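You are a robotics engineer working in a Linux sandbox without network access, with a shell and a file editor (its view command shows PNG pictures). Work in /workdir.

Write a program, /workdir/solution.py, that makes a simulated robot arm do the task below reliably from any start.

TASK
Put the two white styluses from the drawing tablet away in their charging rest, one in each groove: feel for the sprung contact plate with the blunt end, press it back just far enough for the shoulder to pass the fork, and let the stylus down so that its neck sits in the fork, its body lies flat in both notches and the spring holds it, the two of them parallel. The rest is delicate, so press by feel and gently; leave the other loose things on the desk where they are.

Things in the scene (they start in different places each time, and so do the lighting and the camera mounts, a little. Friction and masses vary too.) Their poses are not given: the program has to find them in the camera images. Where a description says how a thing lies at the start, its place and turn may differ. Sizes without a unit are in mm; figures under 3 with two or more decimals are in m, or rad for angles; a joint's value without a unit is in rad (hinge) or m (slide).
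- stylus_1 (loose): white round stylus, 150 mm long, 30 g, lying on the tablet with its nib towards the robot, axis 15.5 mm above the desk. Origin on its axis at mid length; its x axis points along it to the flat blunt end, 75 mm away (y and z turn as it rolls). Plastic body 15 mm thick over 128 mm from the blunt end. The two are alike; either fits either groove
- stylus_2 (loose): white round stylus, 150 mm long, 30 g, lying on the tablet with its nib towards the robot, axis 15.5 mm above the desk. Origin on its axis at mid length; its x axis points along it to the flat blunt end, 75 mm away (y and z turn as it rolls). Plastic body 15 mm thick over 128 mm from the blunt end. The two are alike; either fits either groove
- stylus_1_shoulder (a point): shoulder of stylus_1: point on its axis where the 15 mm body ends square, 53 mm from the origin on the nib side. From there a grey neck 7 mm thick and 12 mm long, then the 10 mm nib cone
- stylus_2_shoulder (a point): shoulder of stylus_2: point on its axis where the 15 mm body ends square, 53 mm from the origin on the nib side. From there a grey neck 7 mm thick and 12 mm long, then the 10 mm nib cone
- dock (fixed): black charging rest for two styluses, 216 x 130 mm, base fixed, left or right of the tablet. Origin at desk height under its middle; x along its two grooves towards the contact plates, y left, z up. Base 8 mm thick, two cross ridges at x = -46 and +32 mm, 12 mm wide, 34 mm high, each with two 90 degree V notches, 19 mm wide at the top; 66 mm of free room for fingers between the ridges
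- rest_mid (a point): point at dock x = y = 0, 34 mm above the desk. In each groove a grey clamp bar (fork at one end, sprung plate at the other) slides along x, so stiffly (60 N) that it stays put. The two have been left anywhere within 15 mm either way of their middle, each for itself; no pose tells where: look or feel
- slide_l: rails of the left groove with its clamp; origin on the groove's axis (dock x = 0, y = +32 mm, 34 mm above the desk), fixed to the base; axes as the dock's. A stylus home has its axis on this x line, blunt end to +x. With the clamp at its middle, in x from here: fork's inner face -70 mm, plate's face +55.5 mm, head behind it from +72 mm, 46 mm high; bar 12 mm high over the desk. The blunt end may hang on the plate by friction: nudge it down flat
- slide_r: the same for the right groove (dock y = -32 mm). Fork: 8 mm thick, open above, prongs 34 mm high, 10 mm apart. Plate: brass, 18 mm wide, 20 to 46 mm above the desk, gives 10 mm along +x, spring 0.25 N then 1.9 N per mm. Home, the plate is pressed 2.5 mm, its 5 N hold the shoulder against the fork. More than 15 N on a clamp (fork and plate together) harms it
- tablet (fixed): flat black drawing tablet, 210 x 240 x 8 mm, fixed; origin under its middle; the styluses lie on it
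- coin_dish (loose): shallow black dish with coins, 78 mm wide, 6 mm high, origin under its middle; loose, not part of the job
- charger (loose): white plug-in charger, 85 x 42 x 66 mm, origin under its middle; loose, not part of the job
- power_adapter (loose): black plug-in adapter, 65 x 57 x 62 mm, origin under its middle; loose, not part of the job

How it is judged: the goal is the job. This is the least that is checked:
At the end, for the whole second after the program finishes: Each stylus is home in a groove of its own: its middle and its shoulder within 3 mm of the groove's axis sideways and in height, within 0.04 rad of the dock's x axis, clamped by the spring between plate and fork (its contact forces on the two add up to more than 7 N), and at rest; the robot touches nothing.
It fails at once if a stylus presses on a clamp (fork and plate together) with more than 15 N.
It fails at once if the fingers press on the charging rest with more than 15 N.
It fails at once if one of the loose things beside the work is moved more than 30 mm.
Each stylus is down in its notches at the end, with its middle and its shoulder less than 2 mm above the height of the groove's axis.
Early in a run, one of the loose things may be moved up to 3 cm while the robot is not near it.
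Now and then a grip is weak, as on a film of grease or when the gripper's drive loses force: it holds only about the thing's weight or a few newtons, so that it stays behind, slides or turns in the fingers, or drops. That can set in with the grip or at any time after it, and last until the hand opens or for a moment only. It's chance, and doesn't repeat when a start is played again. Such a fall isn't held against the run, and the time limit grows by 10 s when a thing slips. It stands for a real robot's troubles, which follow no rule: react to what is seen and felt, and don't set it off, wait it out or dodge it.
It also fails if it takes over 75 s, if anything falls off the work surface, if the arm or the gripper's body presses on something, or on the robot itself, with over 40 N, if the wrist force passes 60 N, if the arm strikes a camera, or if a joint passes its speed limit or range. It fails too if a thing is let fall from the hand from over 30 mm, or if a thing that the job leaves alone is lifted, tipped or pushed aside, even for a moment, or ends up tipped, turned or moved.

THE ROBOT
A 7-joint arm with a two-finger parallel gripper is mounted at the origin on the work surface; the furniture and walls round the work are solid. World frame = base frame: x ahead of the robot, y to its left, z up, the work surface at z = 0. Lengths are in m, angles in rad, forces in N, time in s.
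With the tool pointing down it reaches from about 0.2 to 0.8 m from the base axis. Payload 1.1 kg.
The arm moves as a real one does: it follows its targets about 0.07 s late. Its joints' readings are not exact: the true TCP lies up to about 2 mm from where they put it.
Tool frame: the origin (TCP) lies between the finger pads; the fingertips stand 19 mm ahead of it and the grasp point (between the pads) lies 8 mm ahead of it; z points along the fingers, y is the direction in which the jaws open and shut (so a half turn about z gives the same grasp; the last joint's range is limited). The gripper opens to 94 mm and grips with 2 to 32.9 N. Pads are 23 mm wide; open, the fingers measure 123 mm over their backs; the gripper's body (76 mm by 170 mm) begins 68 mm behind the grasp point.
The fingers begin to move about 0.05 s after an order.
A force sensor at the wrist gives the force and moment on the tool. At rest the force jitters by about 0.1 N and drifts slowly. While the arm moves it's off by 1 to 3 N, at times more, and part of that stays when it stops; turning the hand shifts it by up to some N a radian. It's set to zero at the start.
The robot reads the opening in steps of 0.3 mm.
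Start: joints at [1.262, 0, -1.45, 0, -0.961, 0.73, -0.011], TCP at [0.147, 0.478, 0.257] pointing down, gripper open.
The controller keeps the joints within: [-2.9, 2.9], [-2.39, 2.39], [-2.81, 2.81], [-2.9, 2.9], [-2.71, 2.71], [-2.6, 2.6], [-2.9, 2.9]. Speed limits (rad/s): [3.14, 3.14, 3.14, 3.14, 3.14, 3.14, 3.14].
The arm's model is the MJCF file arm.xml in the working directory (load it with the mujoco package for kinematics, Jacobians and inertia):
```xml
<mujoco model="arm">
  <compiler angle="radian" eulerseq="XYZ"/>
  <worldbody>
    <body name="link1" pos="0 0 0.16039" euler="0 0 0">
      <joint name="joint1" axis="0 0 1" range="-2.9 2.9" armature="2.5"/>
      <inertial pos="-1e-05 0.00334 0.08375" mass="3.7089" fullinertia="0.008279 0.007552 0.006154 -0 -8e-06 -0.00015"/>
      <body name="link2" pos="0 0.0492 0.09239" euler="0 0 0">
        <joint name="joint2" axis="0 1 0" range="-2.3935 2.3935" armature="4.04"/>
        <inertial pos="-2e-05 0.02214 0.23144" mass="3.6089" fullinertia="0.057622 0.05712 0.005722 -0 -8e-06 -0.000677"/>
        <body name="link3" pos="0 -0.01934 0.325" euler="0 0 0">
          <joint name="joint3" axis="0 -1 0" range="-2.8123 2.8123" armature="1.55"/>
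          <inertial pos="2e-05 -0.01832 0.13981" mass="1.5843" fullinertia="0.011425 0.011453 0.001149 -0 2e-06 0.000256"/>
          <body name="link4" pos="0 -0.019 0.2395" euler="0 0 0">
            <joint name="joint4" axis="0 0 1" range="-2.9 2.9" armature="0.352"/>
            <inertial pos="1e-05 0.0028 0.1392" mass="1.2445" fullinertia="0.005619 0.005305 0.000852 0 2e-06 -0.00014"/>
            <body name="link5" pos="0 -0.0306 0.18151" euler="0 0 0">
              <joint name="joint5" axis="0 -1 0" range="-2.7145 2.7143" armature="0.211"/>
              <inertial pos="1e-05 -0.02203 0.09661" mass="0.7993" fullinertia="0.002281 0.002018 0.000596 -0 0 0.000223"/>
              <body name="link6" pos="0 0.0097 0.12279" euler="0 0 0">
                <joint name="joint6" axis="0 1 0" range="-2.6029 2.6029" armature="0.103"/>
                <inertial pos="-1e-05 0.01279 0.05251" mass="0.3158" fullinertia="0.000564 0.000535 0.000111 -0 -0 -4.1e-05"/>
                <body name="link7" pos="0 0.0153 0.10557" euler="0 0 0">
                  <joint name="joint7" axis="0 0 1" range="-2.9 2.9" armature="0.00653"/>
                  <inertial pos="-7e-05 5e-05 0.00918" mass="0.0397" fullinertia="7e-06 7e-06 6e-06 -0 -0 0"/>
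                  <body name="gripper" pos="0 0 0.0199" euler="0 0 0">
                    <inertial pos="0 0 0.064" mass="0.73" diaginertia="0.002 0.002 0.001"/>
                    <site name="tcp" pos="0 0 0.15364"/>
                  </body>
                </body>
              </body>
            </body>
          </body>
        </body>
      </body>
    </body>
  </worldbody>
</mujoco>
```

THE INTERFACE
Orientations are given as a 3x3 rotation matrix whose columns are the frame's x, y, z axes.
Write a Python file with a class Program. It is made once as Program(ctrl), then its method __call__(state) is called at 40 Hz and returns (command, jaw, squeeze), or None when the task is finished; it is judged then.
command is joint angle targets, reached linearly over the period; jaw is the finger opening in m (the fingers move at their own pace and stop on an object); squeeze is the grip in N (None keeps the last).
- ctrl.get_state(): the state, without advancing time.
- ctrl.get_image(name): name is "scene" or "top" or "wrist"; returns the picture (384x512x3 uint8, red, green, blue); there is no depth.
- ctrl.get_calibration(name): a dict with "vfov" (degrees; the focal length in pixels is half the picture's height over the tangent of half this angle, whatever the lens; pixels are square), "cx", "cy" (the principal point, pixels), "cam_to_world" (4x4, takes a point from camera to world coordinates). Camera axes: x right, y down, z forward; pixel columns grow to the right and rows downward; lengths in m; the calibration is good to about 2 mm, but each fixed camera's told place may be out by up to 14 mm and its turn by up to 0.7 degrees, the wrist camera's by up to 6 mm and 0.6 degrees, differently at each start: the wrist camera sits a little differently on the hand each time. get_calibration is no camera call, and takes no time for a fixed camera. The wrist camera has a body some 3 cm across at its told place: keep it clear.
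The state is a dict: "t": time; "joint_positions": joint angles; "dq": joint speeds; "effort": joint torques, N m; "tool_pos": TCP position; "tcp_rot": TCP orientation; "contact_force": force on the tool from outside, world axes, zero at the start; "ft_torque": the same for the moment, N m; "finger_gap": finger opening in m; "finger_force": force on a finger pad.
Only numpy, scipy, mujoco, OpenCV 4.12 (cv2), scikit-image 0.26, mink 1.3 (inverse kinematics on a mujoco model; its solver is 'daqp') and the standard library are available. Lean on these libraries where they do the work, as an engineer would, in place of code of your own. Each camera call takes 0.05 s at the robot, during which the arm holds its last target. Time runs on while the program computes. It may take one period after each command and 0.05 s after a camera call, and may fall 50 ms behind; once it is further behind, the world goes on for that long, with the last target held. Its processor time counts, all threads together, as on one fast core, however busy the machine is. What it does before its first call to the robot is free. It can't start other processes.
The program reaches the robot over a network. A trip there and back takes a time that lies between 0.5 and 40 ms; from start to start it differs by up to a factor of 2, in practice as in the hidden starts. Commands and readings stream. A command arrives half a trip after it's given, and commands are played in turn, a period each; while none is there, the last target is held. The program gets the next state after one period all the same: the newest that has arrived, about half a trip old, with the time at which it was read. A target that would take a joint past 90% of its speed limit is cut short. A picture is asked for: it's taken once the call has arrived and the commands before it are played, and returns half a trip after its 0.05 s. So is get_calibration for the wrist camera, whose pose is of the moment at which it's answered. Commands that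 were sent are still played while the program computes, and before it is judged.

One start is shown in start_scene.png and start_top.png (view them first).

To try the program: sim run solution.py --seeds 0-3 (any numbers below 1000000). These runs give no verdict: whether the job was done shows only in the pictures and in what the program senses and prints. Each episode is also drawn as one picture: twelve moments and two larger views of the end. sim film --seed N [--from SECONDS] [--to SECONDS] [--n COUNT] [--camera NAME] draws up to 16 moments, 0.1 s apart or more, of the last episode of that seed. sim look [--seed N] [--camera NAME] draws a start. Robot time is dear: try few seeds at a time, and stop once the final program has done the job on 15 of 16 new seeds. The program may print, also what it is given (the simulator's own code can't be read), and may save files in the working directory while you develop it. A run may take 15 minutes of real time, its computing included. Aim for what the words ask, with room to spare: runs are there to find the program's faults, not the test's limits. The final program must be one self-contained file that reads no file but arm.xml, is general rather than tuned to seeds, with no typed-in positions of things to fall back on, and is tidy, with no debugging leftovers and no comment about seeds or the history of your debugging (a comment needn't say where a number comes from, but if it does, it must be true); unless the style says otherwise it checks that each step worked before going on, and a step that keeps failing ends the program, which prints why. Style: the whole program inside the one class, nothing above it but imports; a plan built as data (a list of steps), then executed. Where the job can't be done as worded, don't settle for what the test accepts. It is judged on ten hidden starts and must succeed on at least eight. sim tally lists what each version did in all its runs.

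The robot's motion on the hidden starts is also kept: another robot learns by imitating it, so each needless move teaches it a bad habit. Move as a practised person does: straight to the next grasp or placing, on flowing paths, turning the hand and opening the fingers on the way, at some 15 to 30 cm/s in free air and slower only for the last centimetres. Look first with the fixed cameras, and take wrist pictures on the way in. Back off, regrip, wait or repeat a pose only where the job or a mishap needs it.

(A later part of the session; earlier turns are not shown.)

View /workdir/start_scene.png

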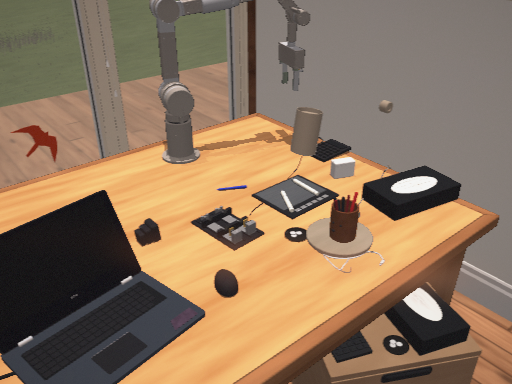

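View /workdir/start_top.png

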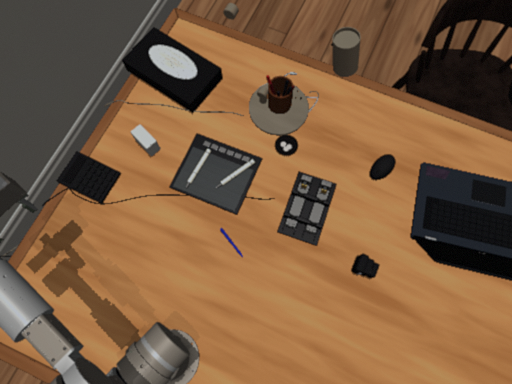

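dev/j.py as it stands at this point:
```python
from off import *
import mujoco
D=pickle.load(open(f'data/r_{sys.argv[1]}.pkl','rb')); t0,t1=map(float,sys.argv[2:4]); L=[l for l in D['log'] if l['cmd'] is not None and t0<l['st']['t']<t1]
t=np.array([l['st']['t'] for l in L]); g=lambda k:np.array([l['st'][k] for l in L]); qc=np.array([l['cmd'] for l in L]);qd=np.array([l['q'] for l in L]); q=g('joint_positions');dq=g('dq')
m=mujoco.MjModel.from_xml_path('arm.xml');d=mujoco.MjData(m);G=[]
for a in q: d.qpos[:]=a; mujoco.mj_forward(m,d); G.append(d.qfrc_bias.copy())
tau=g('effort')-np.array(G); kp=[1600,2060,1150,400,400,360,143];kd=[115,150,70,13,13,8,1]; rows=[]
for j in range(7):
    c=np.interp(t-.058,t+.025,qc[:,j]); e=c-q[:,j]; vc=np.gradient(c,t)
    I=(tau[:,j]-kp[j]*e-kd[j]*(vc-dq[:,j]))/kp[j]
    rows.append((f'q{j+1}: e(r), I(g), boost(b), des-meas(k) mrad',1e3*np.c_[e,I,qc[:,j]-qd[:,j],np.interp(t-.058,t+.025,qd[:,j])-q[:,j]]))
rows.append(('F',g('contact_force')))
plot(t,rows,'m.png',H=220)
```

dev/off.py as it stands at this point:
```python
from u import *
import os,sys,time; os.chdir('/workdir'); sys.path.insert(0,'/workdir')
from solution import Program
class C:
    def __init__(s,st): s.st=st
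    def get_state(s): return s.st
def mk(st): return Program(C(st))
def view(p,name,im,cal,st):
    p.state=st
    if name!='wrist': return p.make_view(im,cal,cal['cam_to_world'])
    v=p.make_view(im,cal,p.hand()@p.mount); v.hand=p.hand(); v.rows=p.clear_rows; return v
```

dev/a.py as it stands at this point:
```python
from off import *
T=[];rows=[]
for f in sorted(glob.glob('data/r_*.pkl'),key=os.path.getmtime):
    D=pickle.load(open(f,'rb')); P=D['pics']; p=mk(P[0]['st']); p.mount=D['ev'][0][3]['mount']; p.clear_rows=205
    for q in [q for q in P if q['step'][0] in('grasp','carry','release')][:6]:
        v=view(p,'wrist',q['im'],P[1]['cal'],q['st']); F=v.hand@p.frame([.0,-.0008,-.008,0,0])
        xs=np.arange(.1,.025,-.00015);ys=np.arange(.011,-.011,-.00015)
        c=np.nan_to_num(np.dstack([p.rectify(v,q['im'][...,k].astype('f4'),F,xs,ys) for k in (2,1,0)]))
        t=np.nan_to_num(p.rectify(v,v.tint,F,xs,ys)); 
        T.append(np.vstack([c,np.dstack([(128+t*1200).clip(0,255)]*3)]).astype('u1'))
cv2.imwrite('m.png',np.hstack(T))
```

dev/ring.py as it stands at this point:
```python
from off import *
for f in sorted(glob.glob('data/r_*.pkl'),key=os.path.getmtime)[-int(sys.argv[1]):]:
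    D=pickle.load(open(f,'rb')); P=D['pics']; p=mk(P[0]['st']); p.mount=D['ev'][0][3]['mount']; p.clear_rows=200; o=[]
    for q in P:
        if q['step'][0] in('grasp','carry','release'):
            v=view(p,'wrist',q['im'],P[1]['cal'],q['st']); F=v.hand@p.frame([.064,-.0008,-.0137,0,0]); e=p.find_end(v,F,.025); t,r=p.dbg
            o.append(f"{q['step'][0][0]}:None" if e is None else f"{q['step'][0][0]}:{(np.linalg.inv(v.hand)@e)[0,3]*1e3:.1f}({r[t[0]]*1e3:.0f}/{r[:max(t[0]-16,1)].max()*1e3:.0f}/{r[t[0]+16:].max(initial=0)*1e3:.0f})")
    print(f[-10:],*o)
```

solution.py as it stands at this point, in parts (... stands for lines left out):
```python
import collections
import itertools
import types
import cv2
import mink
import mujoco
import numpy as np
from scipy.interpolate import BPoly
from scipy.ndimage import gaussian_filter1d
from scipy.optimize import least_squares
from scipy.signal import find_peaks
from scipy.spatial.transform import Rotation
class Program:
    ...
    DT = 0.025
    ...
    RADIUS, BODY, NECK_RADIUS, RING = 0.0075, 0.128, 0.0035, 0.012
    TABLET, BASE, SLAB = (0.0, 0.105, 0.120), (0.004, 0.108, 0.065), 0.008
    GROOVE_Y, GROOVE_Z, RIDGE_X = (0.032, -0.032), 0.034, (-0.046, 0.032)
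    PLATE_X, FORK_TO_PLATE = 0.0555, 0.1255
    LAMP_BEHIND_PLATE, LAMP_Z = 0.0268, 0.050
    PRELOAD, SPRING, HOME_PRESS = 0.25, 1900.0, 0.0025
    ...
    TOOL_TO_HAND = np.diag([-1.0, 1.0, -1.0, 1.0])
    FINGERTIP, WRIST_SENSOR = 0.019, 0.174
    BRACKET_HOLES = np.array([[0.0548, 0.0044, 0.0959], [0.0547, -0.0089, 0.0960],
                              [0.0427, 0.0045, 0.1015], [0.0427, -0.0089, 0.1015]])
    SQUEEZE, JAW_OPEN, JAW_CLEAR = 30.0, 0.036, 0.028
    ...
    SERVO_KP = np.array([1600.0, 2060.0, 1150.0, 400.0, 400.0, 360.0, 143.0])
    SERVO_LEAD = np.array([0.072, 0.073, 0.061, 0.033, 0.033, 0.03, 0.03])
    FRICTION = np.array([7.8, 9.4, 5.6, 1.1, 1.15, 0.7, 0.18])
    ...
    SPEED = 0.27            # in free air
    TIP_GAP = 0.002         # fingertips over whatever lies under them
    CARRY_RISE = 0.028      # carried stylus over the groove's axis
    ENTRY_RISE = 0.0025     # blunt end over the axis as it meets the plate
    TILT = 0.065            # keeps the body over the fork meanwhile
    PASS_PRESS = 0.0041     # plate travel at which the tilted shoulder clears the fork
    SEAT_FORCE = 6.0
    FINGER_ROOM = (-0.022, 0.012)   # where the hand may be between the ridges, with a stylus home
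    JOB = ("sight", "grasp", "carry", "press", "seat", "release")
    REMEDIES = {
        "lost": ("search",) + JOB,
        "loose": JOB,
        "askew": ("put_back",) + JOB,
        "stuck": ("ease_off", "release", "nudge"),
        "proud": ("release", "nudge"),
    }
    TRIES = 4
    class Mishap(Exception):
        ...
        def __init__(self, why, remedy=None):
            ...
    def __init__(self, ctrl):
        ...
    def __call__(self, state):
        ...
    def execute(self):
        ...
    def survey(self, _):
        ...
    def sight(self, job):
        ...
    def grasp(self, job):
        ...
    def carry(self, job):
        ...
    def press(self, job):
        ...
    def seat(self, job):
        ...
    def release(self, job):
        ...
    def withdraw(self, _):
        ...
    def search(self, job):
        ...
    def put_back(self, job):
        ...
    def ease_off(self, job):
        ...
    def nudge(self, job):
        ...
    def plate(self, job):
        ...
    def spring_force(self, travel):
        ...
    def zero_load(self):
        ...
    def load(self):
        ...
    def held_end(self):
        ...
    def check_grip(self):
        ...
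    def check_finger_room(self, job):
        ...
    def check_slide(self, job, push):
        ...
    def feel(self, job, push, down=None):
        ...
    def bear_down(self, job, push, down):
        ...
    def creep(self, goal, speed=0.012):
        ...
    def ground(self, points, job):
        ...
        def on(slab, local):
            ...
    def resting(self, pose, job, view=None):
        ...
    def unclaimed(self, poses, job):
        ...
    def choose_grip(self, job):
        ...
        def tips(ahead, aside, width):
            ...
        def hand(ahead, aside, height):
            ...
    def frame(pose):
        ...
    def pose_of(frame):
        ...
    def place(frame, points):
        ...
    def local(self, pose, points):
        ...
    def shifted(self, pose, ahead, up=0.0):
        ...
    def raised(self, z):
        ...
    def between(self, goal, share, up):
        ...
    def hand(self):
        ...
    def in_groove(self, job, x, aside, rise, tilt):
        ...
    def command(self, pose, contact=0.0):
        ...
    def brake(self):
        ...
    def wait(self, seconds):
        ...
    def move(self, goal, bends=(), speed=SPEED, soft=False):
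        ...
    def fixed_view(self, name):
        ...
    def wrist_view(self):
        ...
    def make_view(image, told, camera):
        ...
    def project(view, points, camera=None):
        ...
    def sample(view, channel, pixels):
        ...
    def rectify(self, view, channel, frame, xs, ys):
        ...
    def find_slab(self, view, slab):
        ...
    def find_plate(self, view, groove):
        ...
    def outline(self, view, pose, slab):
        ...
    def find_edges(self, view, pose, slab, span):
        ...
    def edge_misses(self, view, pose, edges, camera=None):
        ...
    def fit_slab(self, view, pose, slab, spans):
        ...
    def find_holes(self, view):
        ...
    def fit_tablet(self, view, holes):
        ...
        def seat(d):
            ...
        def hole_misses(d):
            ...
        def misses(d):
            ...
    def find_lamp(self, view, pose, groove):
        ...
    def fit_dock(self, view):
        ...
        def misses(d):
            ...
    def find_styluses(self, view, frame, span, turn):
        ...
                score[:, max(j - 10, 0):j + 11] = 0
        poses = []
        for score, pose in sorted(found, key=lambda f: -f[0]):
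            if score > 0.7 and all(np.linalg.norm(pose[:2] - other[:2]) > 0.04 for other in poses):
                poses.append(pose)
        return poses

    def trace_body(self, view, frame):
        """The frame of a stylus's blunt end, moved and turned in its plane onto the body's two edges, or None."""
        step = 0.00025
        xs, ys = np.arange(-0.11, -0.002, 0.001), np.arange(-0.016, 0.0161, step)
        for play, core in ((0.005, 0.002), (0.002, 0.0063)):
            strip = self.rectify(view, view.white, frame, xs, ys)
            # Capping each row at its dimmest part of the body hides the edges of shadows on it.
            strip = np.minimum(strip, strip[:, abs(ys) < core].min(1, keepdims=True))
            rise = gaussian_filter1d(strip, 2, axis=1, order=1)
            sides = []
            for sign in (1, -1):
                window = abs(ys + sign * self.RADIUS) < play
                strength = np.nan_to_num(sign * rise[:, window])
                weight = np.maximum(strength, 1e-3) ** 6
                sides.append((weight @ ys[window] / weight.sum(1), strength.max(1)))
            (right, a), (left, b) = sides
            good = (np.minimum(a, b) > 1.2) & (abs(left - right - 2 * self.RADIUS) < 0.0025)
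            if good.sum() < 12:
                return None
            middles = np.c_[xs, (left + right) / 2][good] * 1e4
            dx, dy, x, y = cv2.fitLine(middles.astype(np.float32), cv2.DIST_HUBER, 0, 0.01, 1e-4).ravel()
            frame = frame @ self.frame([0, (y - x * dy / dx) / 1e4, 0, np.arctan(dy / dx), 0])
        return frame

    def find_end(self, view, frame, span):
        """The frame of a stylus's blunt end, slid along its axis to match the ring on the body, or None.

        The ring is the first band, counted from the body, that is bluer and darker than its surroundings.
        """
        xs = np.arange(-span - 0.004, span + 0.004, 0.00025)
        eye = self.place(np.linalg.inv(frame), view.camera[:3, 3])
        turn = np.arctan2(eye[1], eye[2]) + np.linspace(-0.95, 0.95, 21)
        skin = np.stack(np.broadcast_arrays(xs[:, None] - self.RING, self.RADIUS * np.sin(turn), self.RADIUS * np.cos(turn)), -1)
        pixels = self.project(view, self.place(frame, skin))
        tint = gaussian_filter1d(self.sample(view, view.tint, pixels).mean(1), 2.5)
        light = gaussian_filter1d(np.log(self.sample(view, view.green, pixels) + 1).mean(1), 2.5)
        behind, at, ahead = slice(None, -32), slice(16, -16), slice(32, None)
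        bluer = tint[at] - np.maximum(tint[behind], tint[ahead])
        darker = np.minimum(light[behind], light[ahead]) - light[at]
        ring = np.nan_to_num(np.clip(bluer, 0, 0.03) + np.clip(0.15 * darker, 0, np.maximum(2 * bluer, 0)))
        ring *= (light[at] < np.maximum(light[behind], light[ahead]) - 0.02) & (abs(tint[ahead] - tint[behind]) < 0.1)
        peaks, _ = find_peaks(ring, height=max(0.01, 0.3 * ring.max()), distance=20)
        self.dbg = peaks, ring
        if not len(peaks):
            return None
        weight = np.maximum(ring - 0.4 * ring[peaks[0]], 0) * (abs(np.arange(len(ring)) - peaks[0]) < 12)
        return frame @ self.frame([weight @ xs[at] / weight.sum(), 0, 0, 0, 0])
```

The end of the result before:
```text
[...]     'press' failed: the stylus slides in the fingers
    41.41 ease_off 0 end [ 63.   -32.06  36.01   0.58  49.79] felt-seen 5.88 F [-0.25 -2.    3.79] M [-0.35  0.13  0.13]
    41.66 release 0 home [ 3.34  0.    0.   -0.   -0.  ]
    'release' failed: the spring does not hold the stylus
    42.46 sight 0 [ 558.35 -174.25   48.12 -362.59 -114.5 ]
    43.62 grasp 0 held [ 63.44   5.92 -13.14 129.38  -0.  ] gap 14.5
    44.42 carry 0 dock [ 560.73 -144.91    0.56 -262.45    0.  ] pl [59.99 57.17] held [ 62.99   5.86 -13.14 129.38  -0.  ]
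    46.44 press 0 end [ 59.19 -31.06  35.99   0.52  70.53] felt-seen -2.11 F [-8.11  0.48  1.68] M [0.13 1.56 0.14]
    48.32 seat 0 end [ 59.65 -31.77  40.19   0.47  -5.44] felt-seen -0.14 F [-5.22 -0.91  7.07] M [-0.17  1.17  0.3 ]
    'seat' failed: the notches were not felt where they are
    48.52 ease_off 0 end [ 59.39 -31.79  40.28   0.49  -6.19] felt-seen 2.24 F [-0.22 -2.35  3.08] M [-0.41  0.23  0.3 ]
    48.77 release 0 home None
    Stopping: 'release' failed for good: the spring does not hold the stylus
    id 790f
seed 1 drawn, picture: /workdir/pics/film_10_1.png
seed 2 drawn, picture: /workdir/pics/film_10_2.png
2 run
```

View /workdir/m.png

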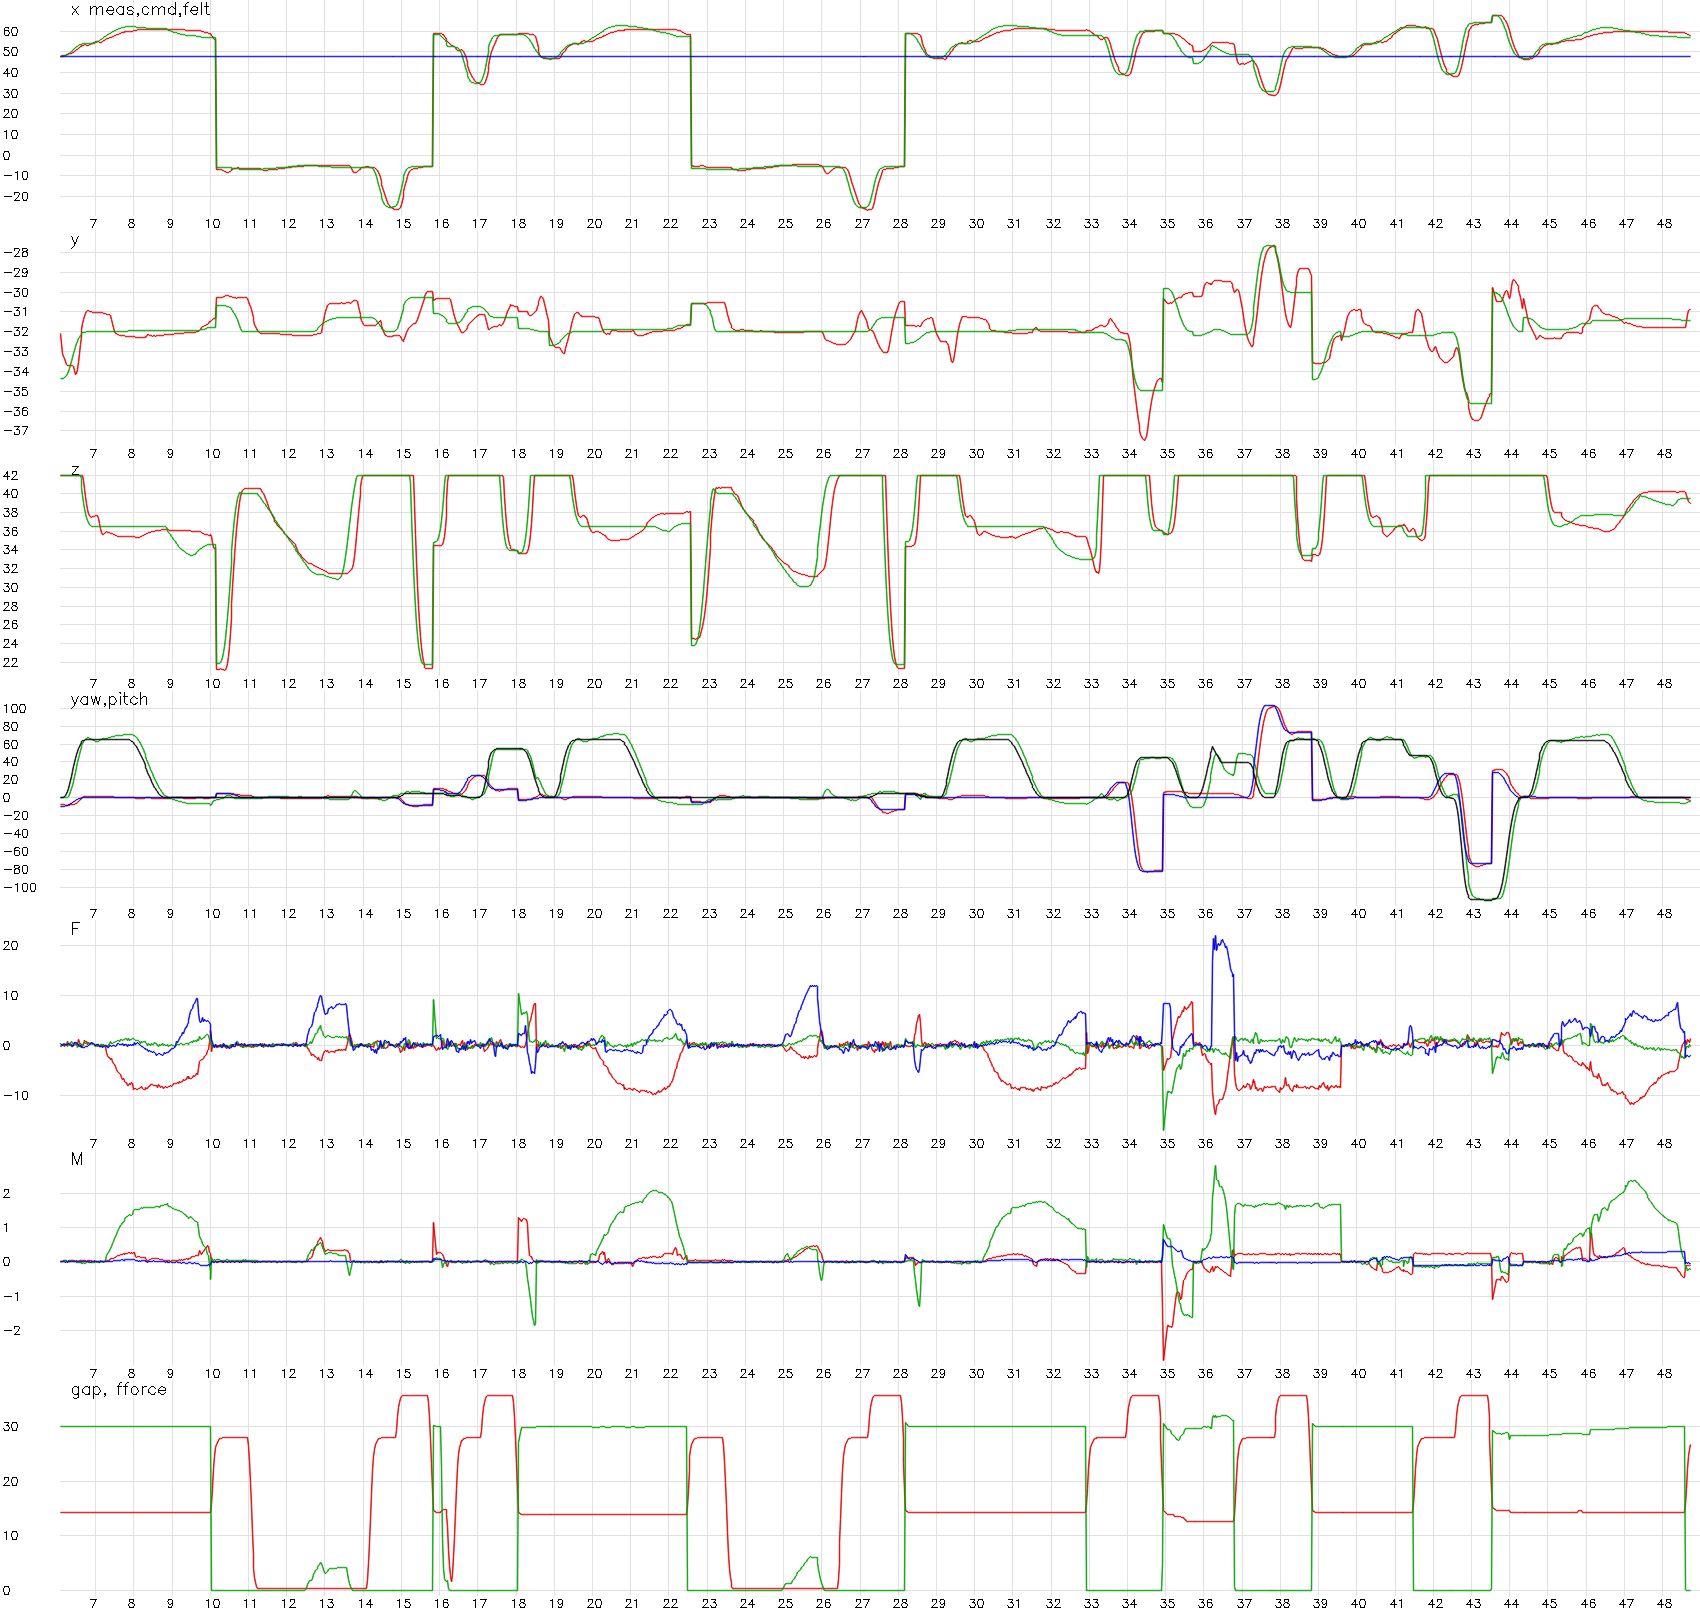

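```bash
cd /workdir/dev; python j.py 49c6 6 10.5; cat > a.py <<'E'
from off import *
I=[]
for id,ts in (('49c6',(9.88,18.96,20.7,21.77)),('790f',(10.22,14.79,17.02,33.1,33.9,35.01,35.78,42.46))):
  D=pickle.load(open(f'data/r_{id}.pkl','rb')); P=D['pics']
  for t in ts:
    q=min(P,key=lambda q:abs(q['st']['t']-t)); im=cv2.resize(q['im'][0:290,130:400,::-1] if t not in(20.7,21.77) else q['im'][0:290,240:510,::-1] if t==20.7 else q['im'][0:290,0:270,::-1],None,fx=1.8,fy=1.8,interpolation=cv2.INTER_CUBIC); cv2.putText(im,f"{t} {q['step']}",(5,500),0,.6,(0,0,255),2); I.append(im)
cv2.imwrite('m2.png',np.vstack([np.hstack(I[i:i+4]) for i in range(0,len(I),4)]))
E
python a.py
```

View /workdir/m.png

View /workdir/m2.png

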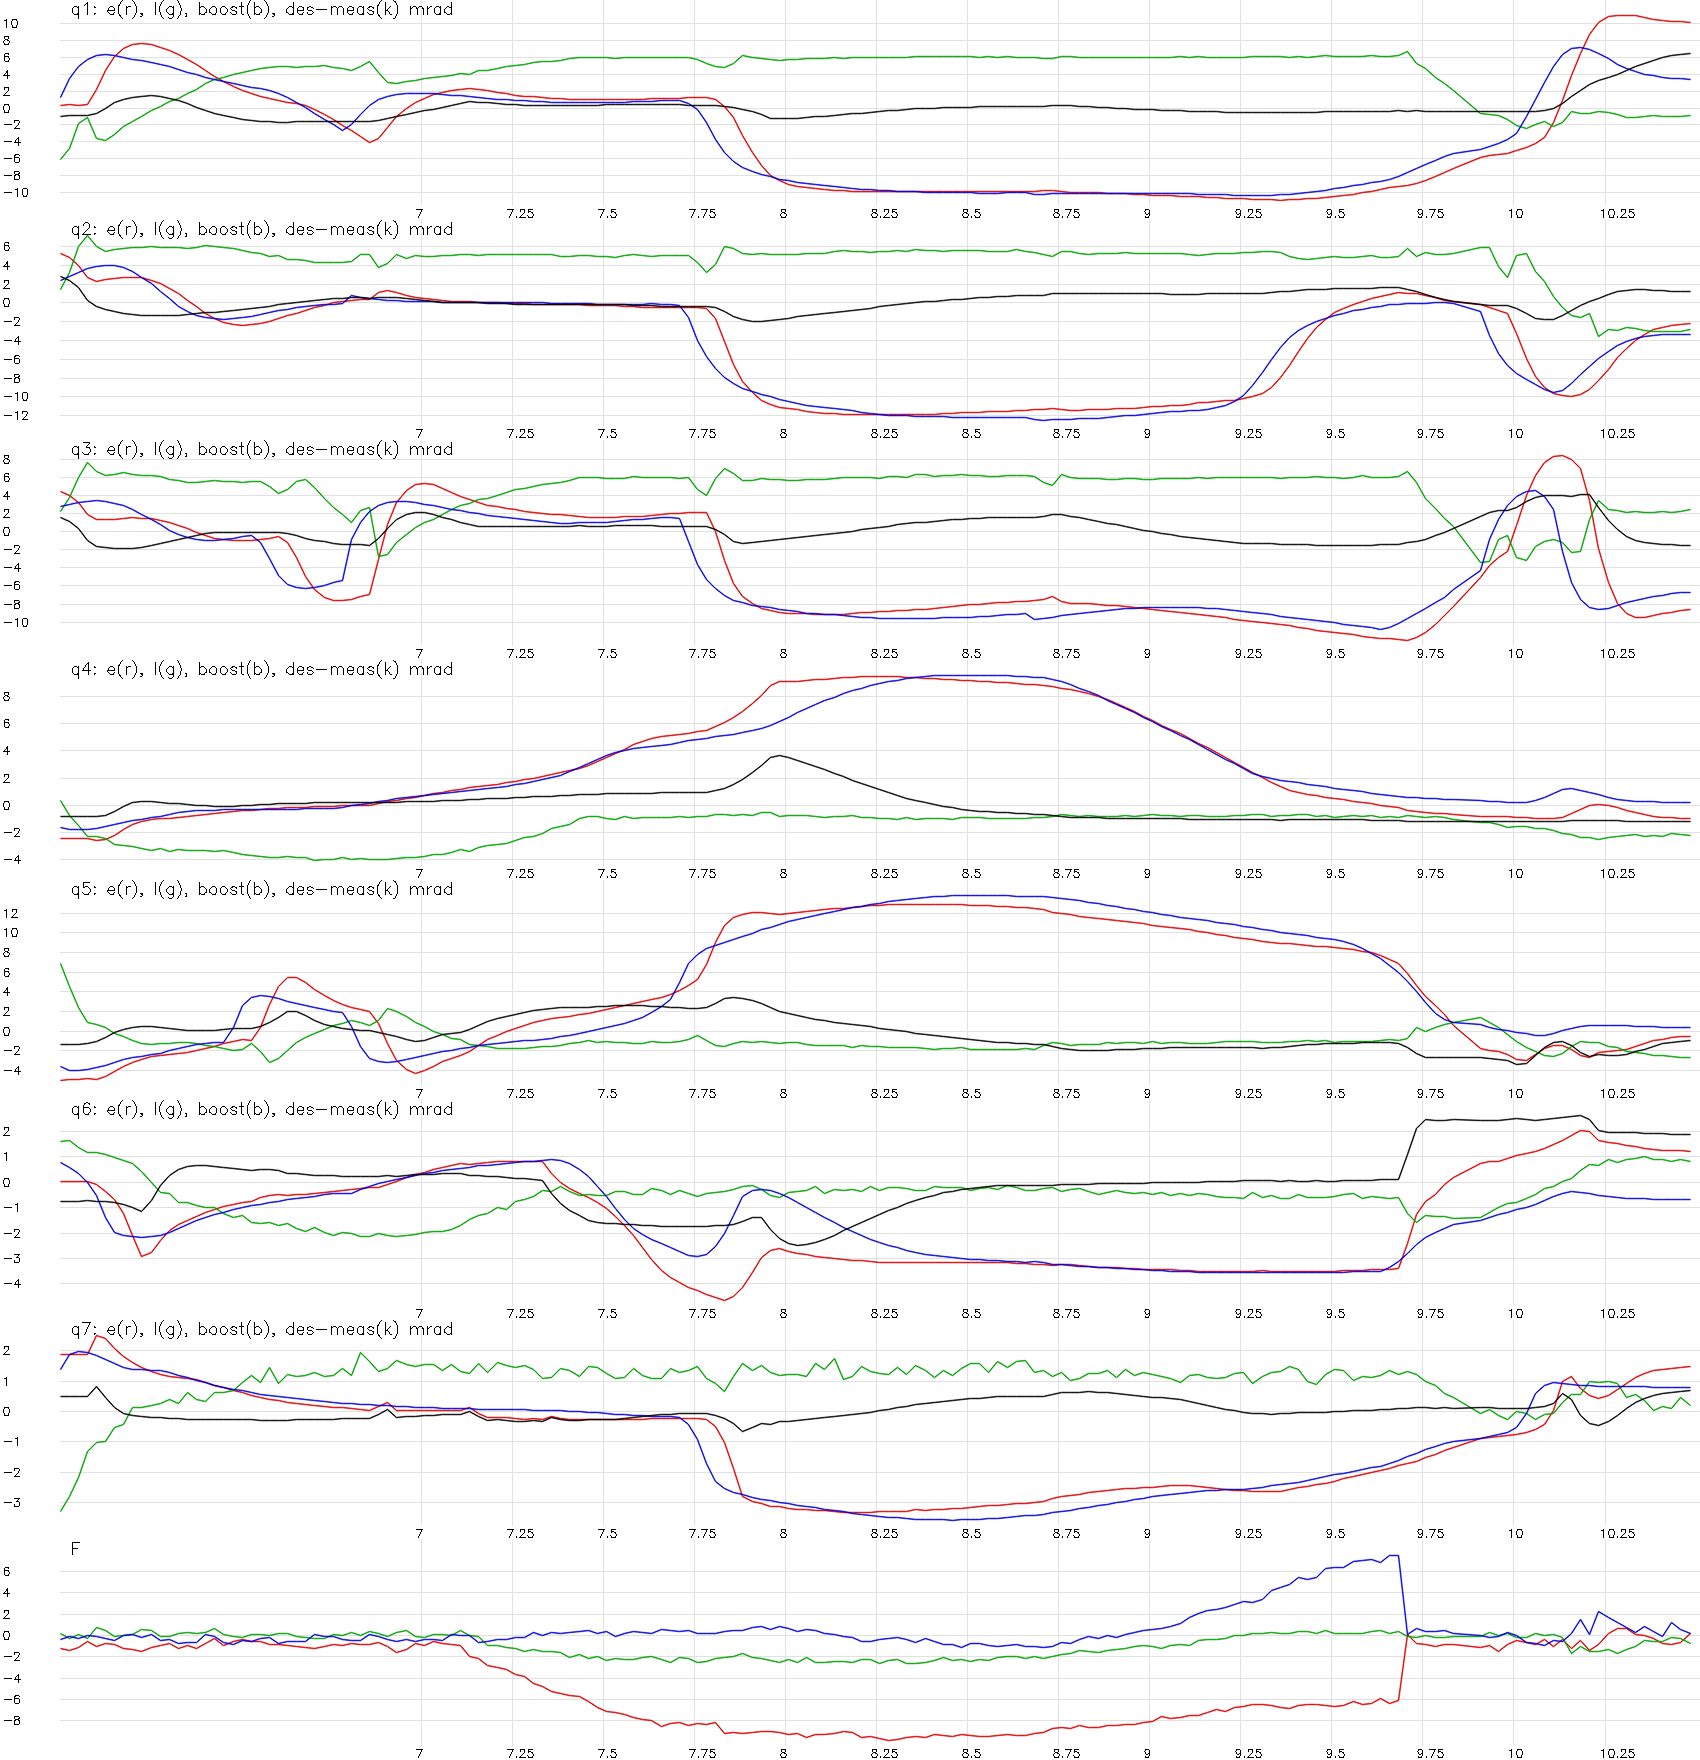

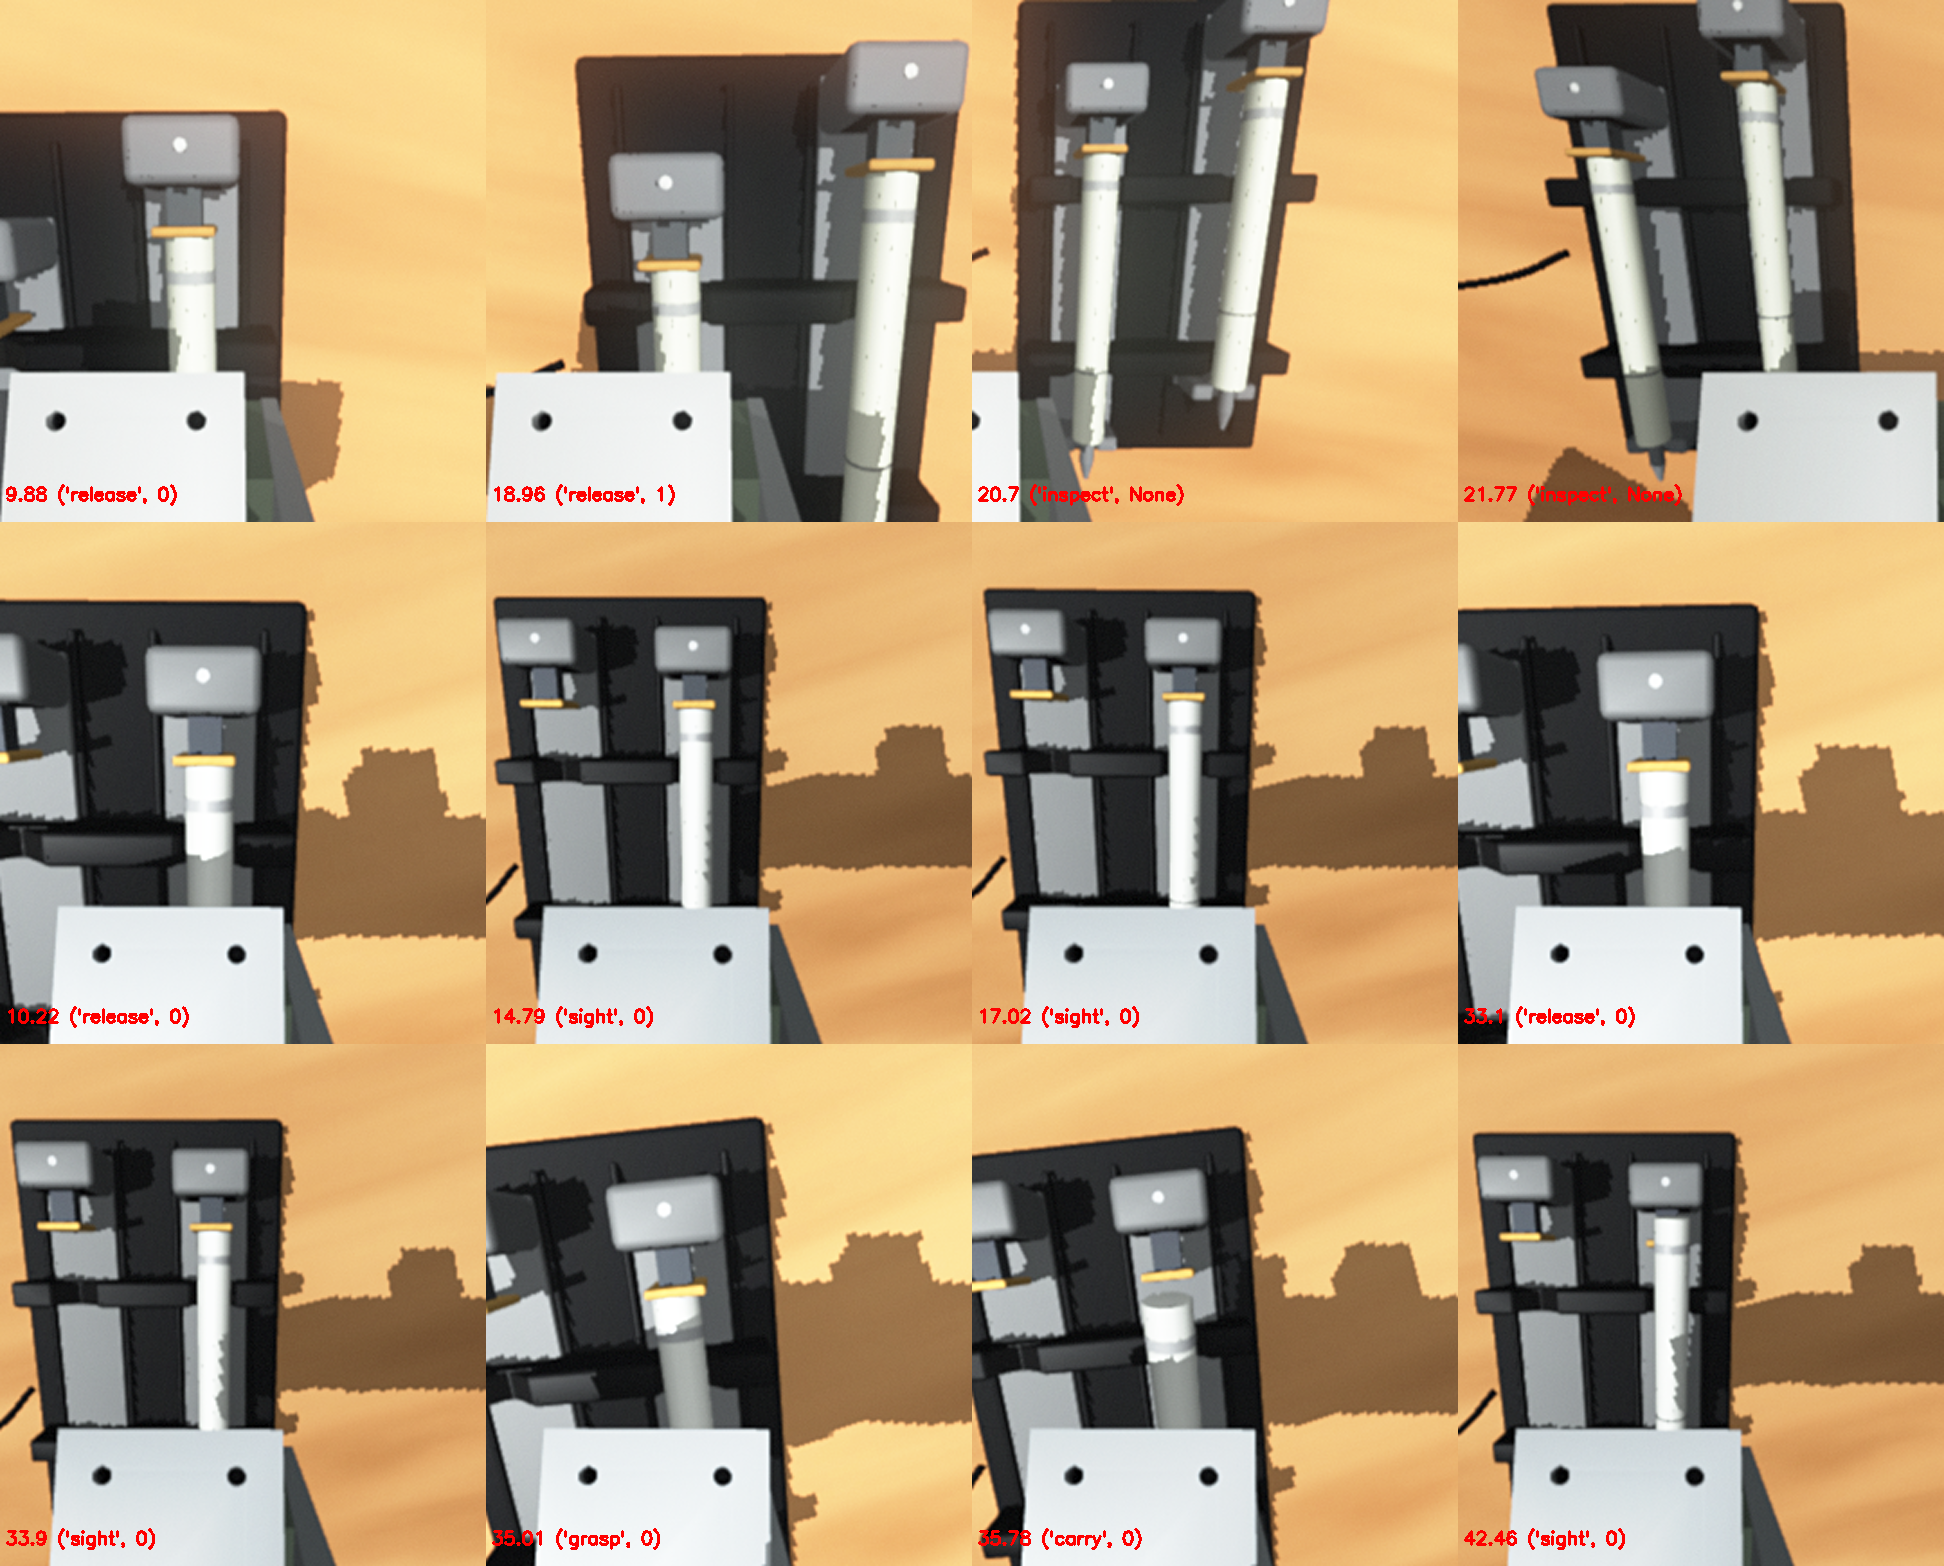

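```bash
cd /workdir; python - <<'E'
s=open('solution.py').read()
i=s.index("    def trace_body"); j=s.index("    def find_end")
s=s[:i]+'''    def trace_body(self, view, frame):
        """The frame of a stylus's blunt end, moved and turned in its plane onto the body's two edges, or None.

        Each row along the body votes for pairs of lines a body's width apart. The votes saturate,
        so that a faint straight edge outweighs the strong but ragged edges of shadows.
        """
        step = 0.0001
        xs, ys = np.arange(-0.115, -0.002, 0.0015), np.arange(-220, 221) * step
        rise = gaussian_filter1d(self.rectify(view, view.white, frame, xs, ys), 3, axis=1, order=1)
        seen = np.isfinite(rise[:, 100:-100]).all(1)
        if seen.sum() < 10:
            return None
        xs, rise = xs[seen], np.nan_to_num(rise[seen])
        right, left = (np.sqrt(np.maximum(sign * rise, -0.4 * sign * rise)) for sign in (1, -1))
        slopes, offsets, halves = np.arange(-0.09, 0.0901, 0.0015), np.arange(-60, 61), np.arange(73, 85)
        columns = np.arange(-145, 146) + 220 + np.round(slopes[:, None] * (xs - xs.mean()) / step).astype(int)[..., None]
        right, left = (side[np.arange(len(xs))[:, None], columns].mean(1) for side in (right, left))
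        votes = np.sqrt(right[:, 145 + offsets[:, None] - halves] * left[:, 145 + offsets[:, None] + halves]).max(2)
        self.dbg = votes.max()
        if votes.max() < 0.8:
            return None
        weight = np.maximum(votes - 0.96 * votes.max(), 0)
        slope, offset = weight.sum(1) @ slopes / weight.sum(), weight.sum(0) @ offsets * step / weight.sum()
        return frame @ self.frame([0, offset - slope * xs.mean(), 0, np.arctan(slope), 0])

'''+s[j:]
open('solution.py','w').write(s)
E
cd dev; cat > tr.py <<'E'
from off import *
def load(id):
    D=pickle.load(open(id,'rb')); P=D['pics']; p=mk(P[0]['st']); p.mount=D['ev'][0][3]['mount']; p.clear_rows=None; p.lens=P[1]['cal']
    m=p.mount; p.mount=np.linalg.inv(p.hand())@p.lens['cam_to_world']; p.find_holes(view(p,'wrist',P[1]['im'],p.lens,P[1]['st'])); p.mount=m
    e=D['ev'][-1][3]; p.dock,p.plates,p.tablet=e['dock'],e['plates'],e['tablet']; return D,P,p
def final(P,p):
    V=[q for q in P if q['step'][0]=='inspect']; R=[[],[]]; out=''
    if len(V)<2: return 'no inspect'
    for q in V:
        v=view(p,'wrist',q['im'],p.lens,q['st']); p.fit_dock(v)
        for g in (0,1):
            H=p.frame(p.dock)@p.frame([p.plates[g]+.0025,p.GROOVE_Y[g],.034,0,0]); l=p.trace_body(v,H); e=p.find_end(v,H if l is None else l,.012)
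            if l is None or e is None: continue
            a=p.pose_of(np.linalg.inv(H)@e); eye=p.place(np.linalg.inv(H),v.camera[:3,3]); R[g].append((a,-eye[1]/eye[2]))
    for g in (0,1):
        if len(R[g])<2: out+=f' g{g} NOT SEEN'; continue
        A=np.array([[1,r[1]] for r in R[g]]); s=[np.linalg.solve(A,[r[0][1]+x*r[0][3] for r in R[g]])*1e3 for x in (0,-.075,-.128)]
        out+=f" | g{g} x {np.mean([r[0][0] for r in R[g]])*1e3:.1f} y {s[0][0]:.1f} {s[2][0]:.1f} z end/mid/sh {s[0][1]:.1f} {s[1][1]:.1f} {s[2][1]:.1f}"
    return out
if __name__=='__main__':
  for f in sorted(glob.glob('data/r_*.pkl'),key=os.path.getmtime)[-int(sys.argv[1]):]:
    D,P,p=load(f); o=[]
    for q in P[2:]:
        v=view(p,'wrist',q['im'],p.lens,q['st'])
        if q['step'][0] in('grasp','carry') and len(sys.argv)>2:
            t=time.time(); e=p.trace_body(v,v.hand@p.frame([.064,0,-.0137,0,0])); t=time.time()-t
            if e is None: o.append('None'); continue
            a=p.pose_of(np.linalg.inv(v.hand)@e)*1e3; o.append(f"{q['step'][0][0]}:{a[1]:.2f},{a[3]:.0f}({p.dbg:.1f})")
        if q['step'][0]=='sight' and len(sys.argv)>2:
            e=p.trace_body(v,p.frame(p.dock)@p.frame([p.plates[1],-.032,.036,0.03,0])); 
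            if e is not None: a=p.pose_of(np.linalg.inv(p.frame(p.dock))@e)*1e3; o.append(f"S:{a[1]:.2f},{a[3]:.0f}({p.dbg:.1f})")
    print(f[-8:-4],*o,final(P,p))
E
python tr.py 9 v
```

```text
.861 g:-1.22,-5(2.6) c:-1.08,1(2.6) no inspect
.060 g:-1.61,-5(2.7) c:-1.57,-9(2.3) no inspect
.067 g:-0.09,-8(2.4) c:0.06,-13(2.4) g:0.14,2(2.8) c:0.12,-11(2.2) no inspect
.675 g:-1.35,-4(2.7) c:-1.39,-8(2.2) S:-31.91,-4(2.1) g:-0.46,11(2.5) c:-0.77,6(2.3) S:-31.97,-5(2.1) g:-0.37,13(2.5) c:-0.74,7(2.3) S:-32.04,-7(2.1) g:-0.41,11(2.5) c:-0.77,5(2.3) no inspect
Traceback (most recent call last):
  File "/workdir/dev/tr.py", line 32, in <module>
    print(f[-8:-4],*o,final(P,p))
                      ~~~~~^^^^^
  File "/workdir/dev/tr.py", line 10, in final
    v=view(p,'wrist',q['im'],p.lens,q['st']); p.fit_dock(v)
                                              ~~~~~~~~~~^^^
  File "/workdir/solution.py", line 742, in fit_dock
    pose = self.fit_slab(view, self.dock, self.BASE, (16, 4))
  File "/workdir/solution.py", line 675, in fit_slab
    raise self.Mishap("too little of the tablet or the rest is in view")
solution.Program.Mishap: too little of the tablet or the rest is in view
```

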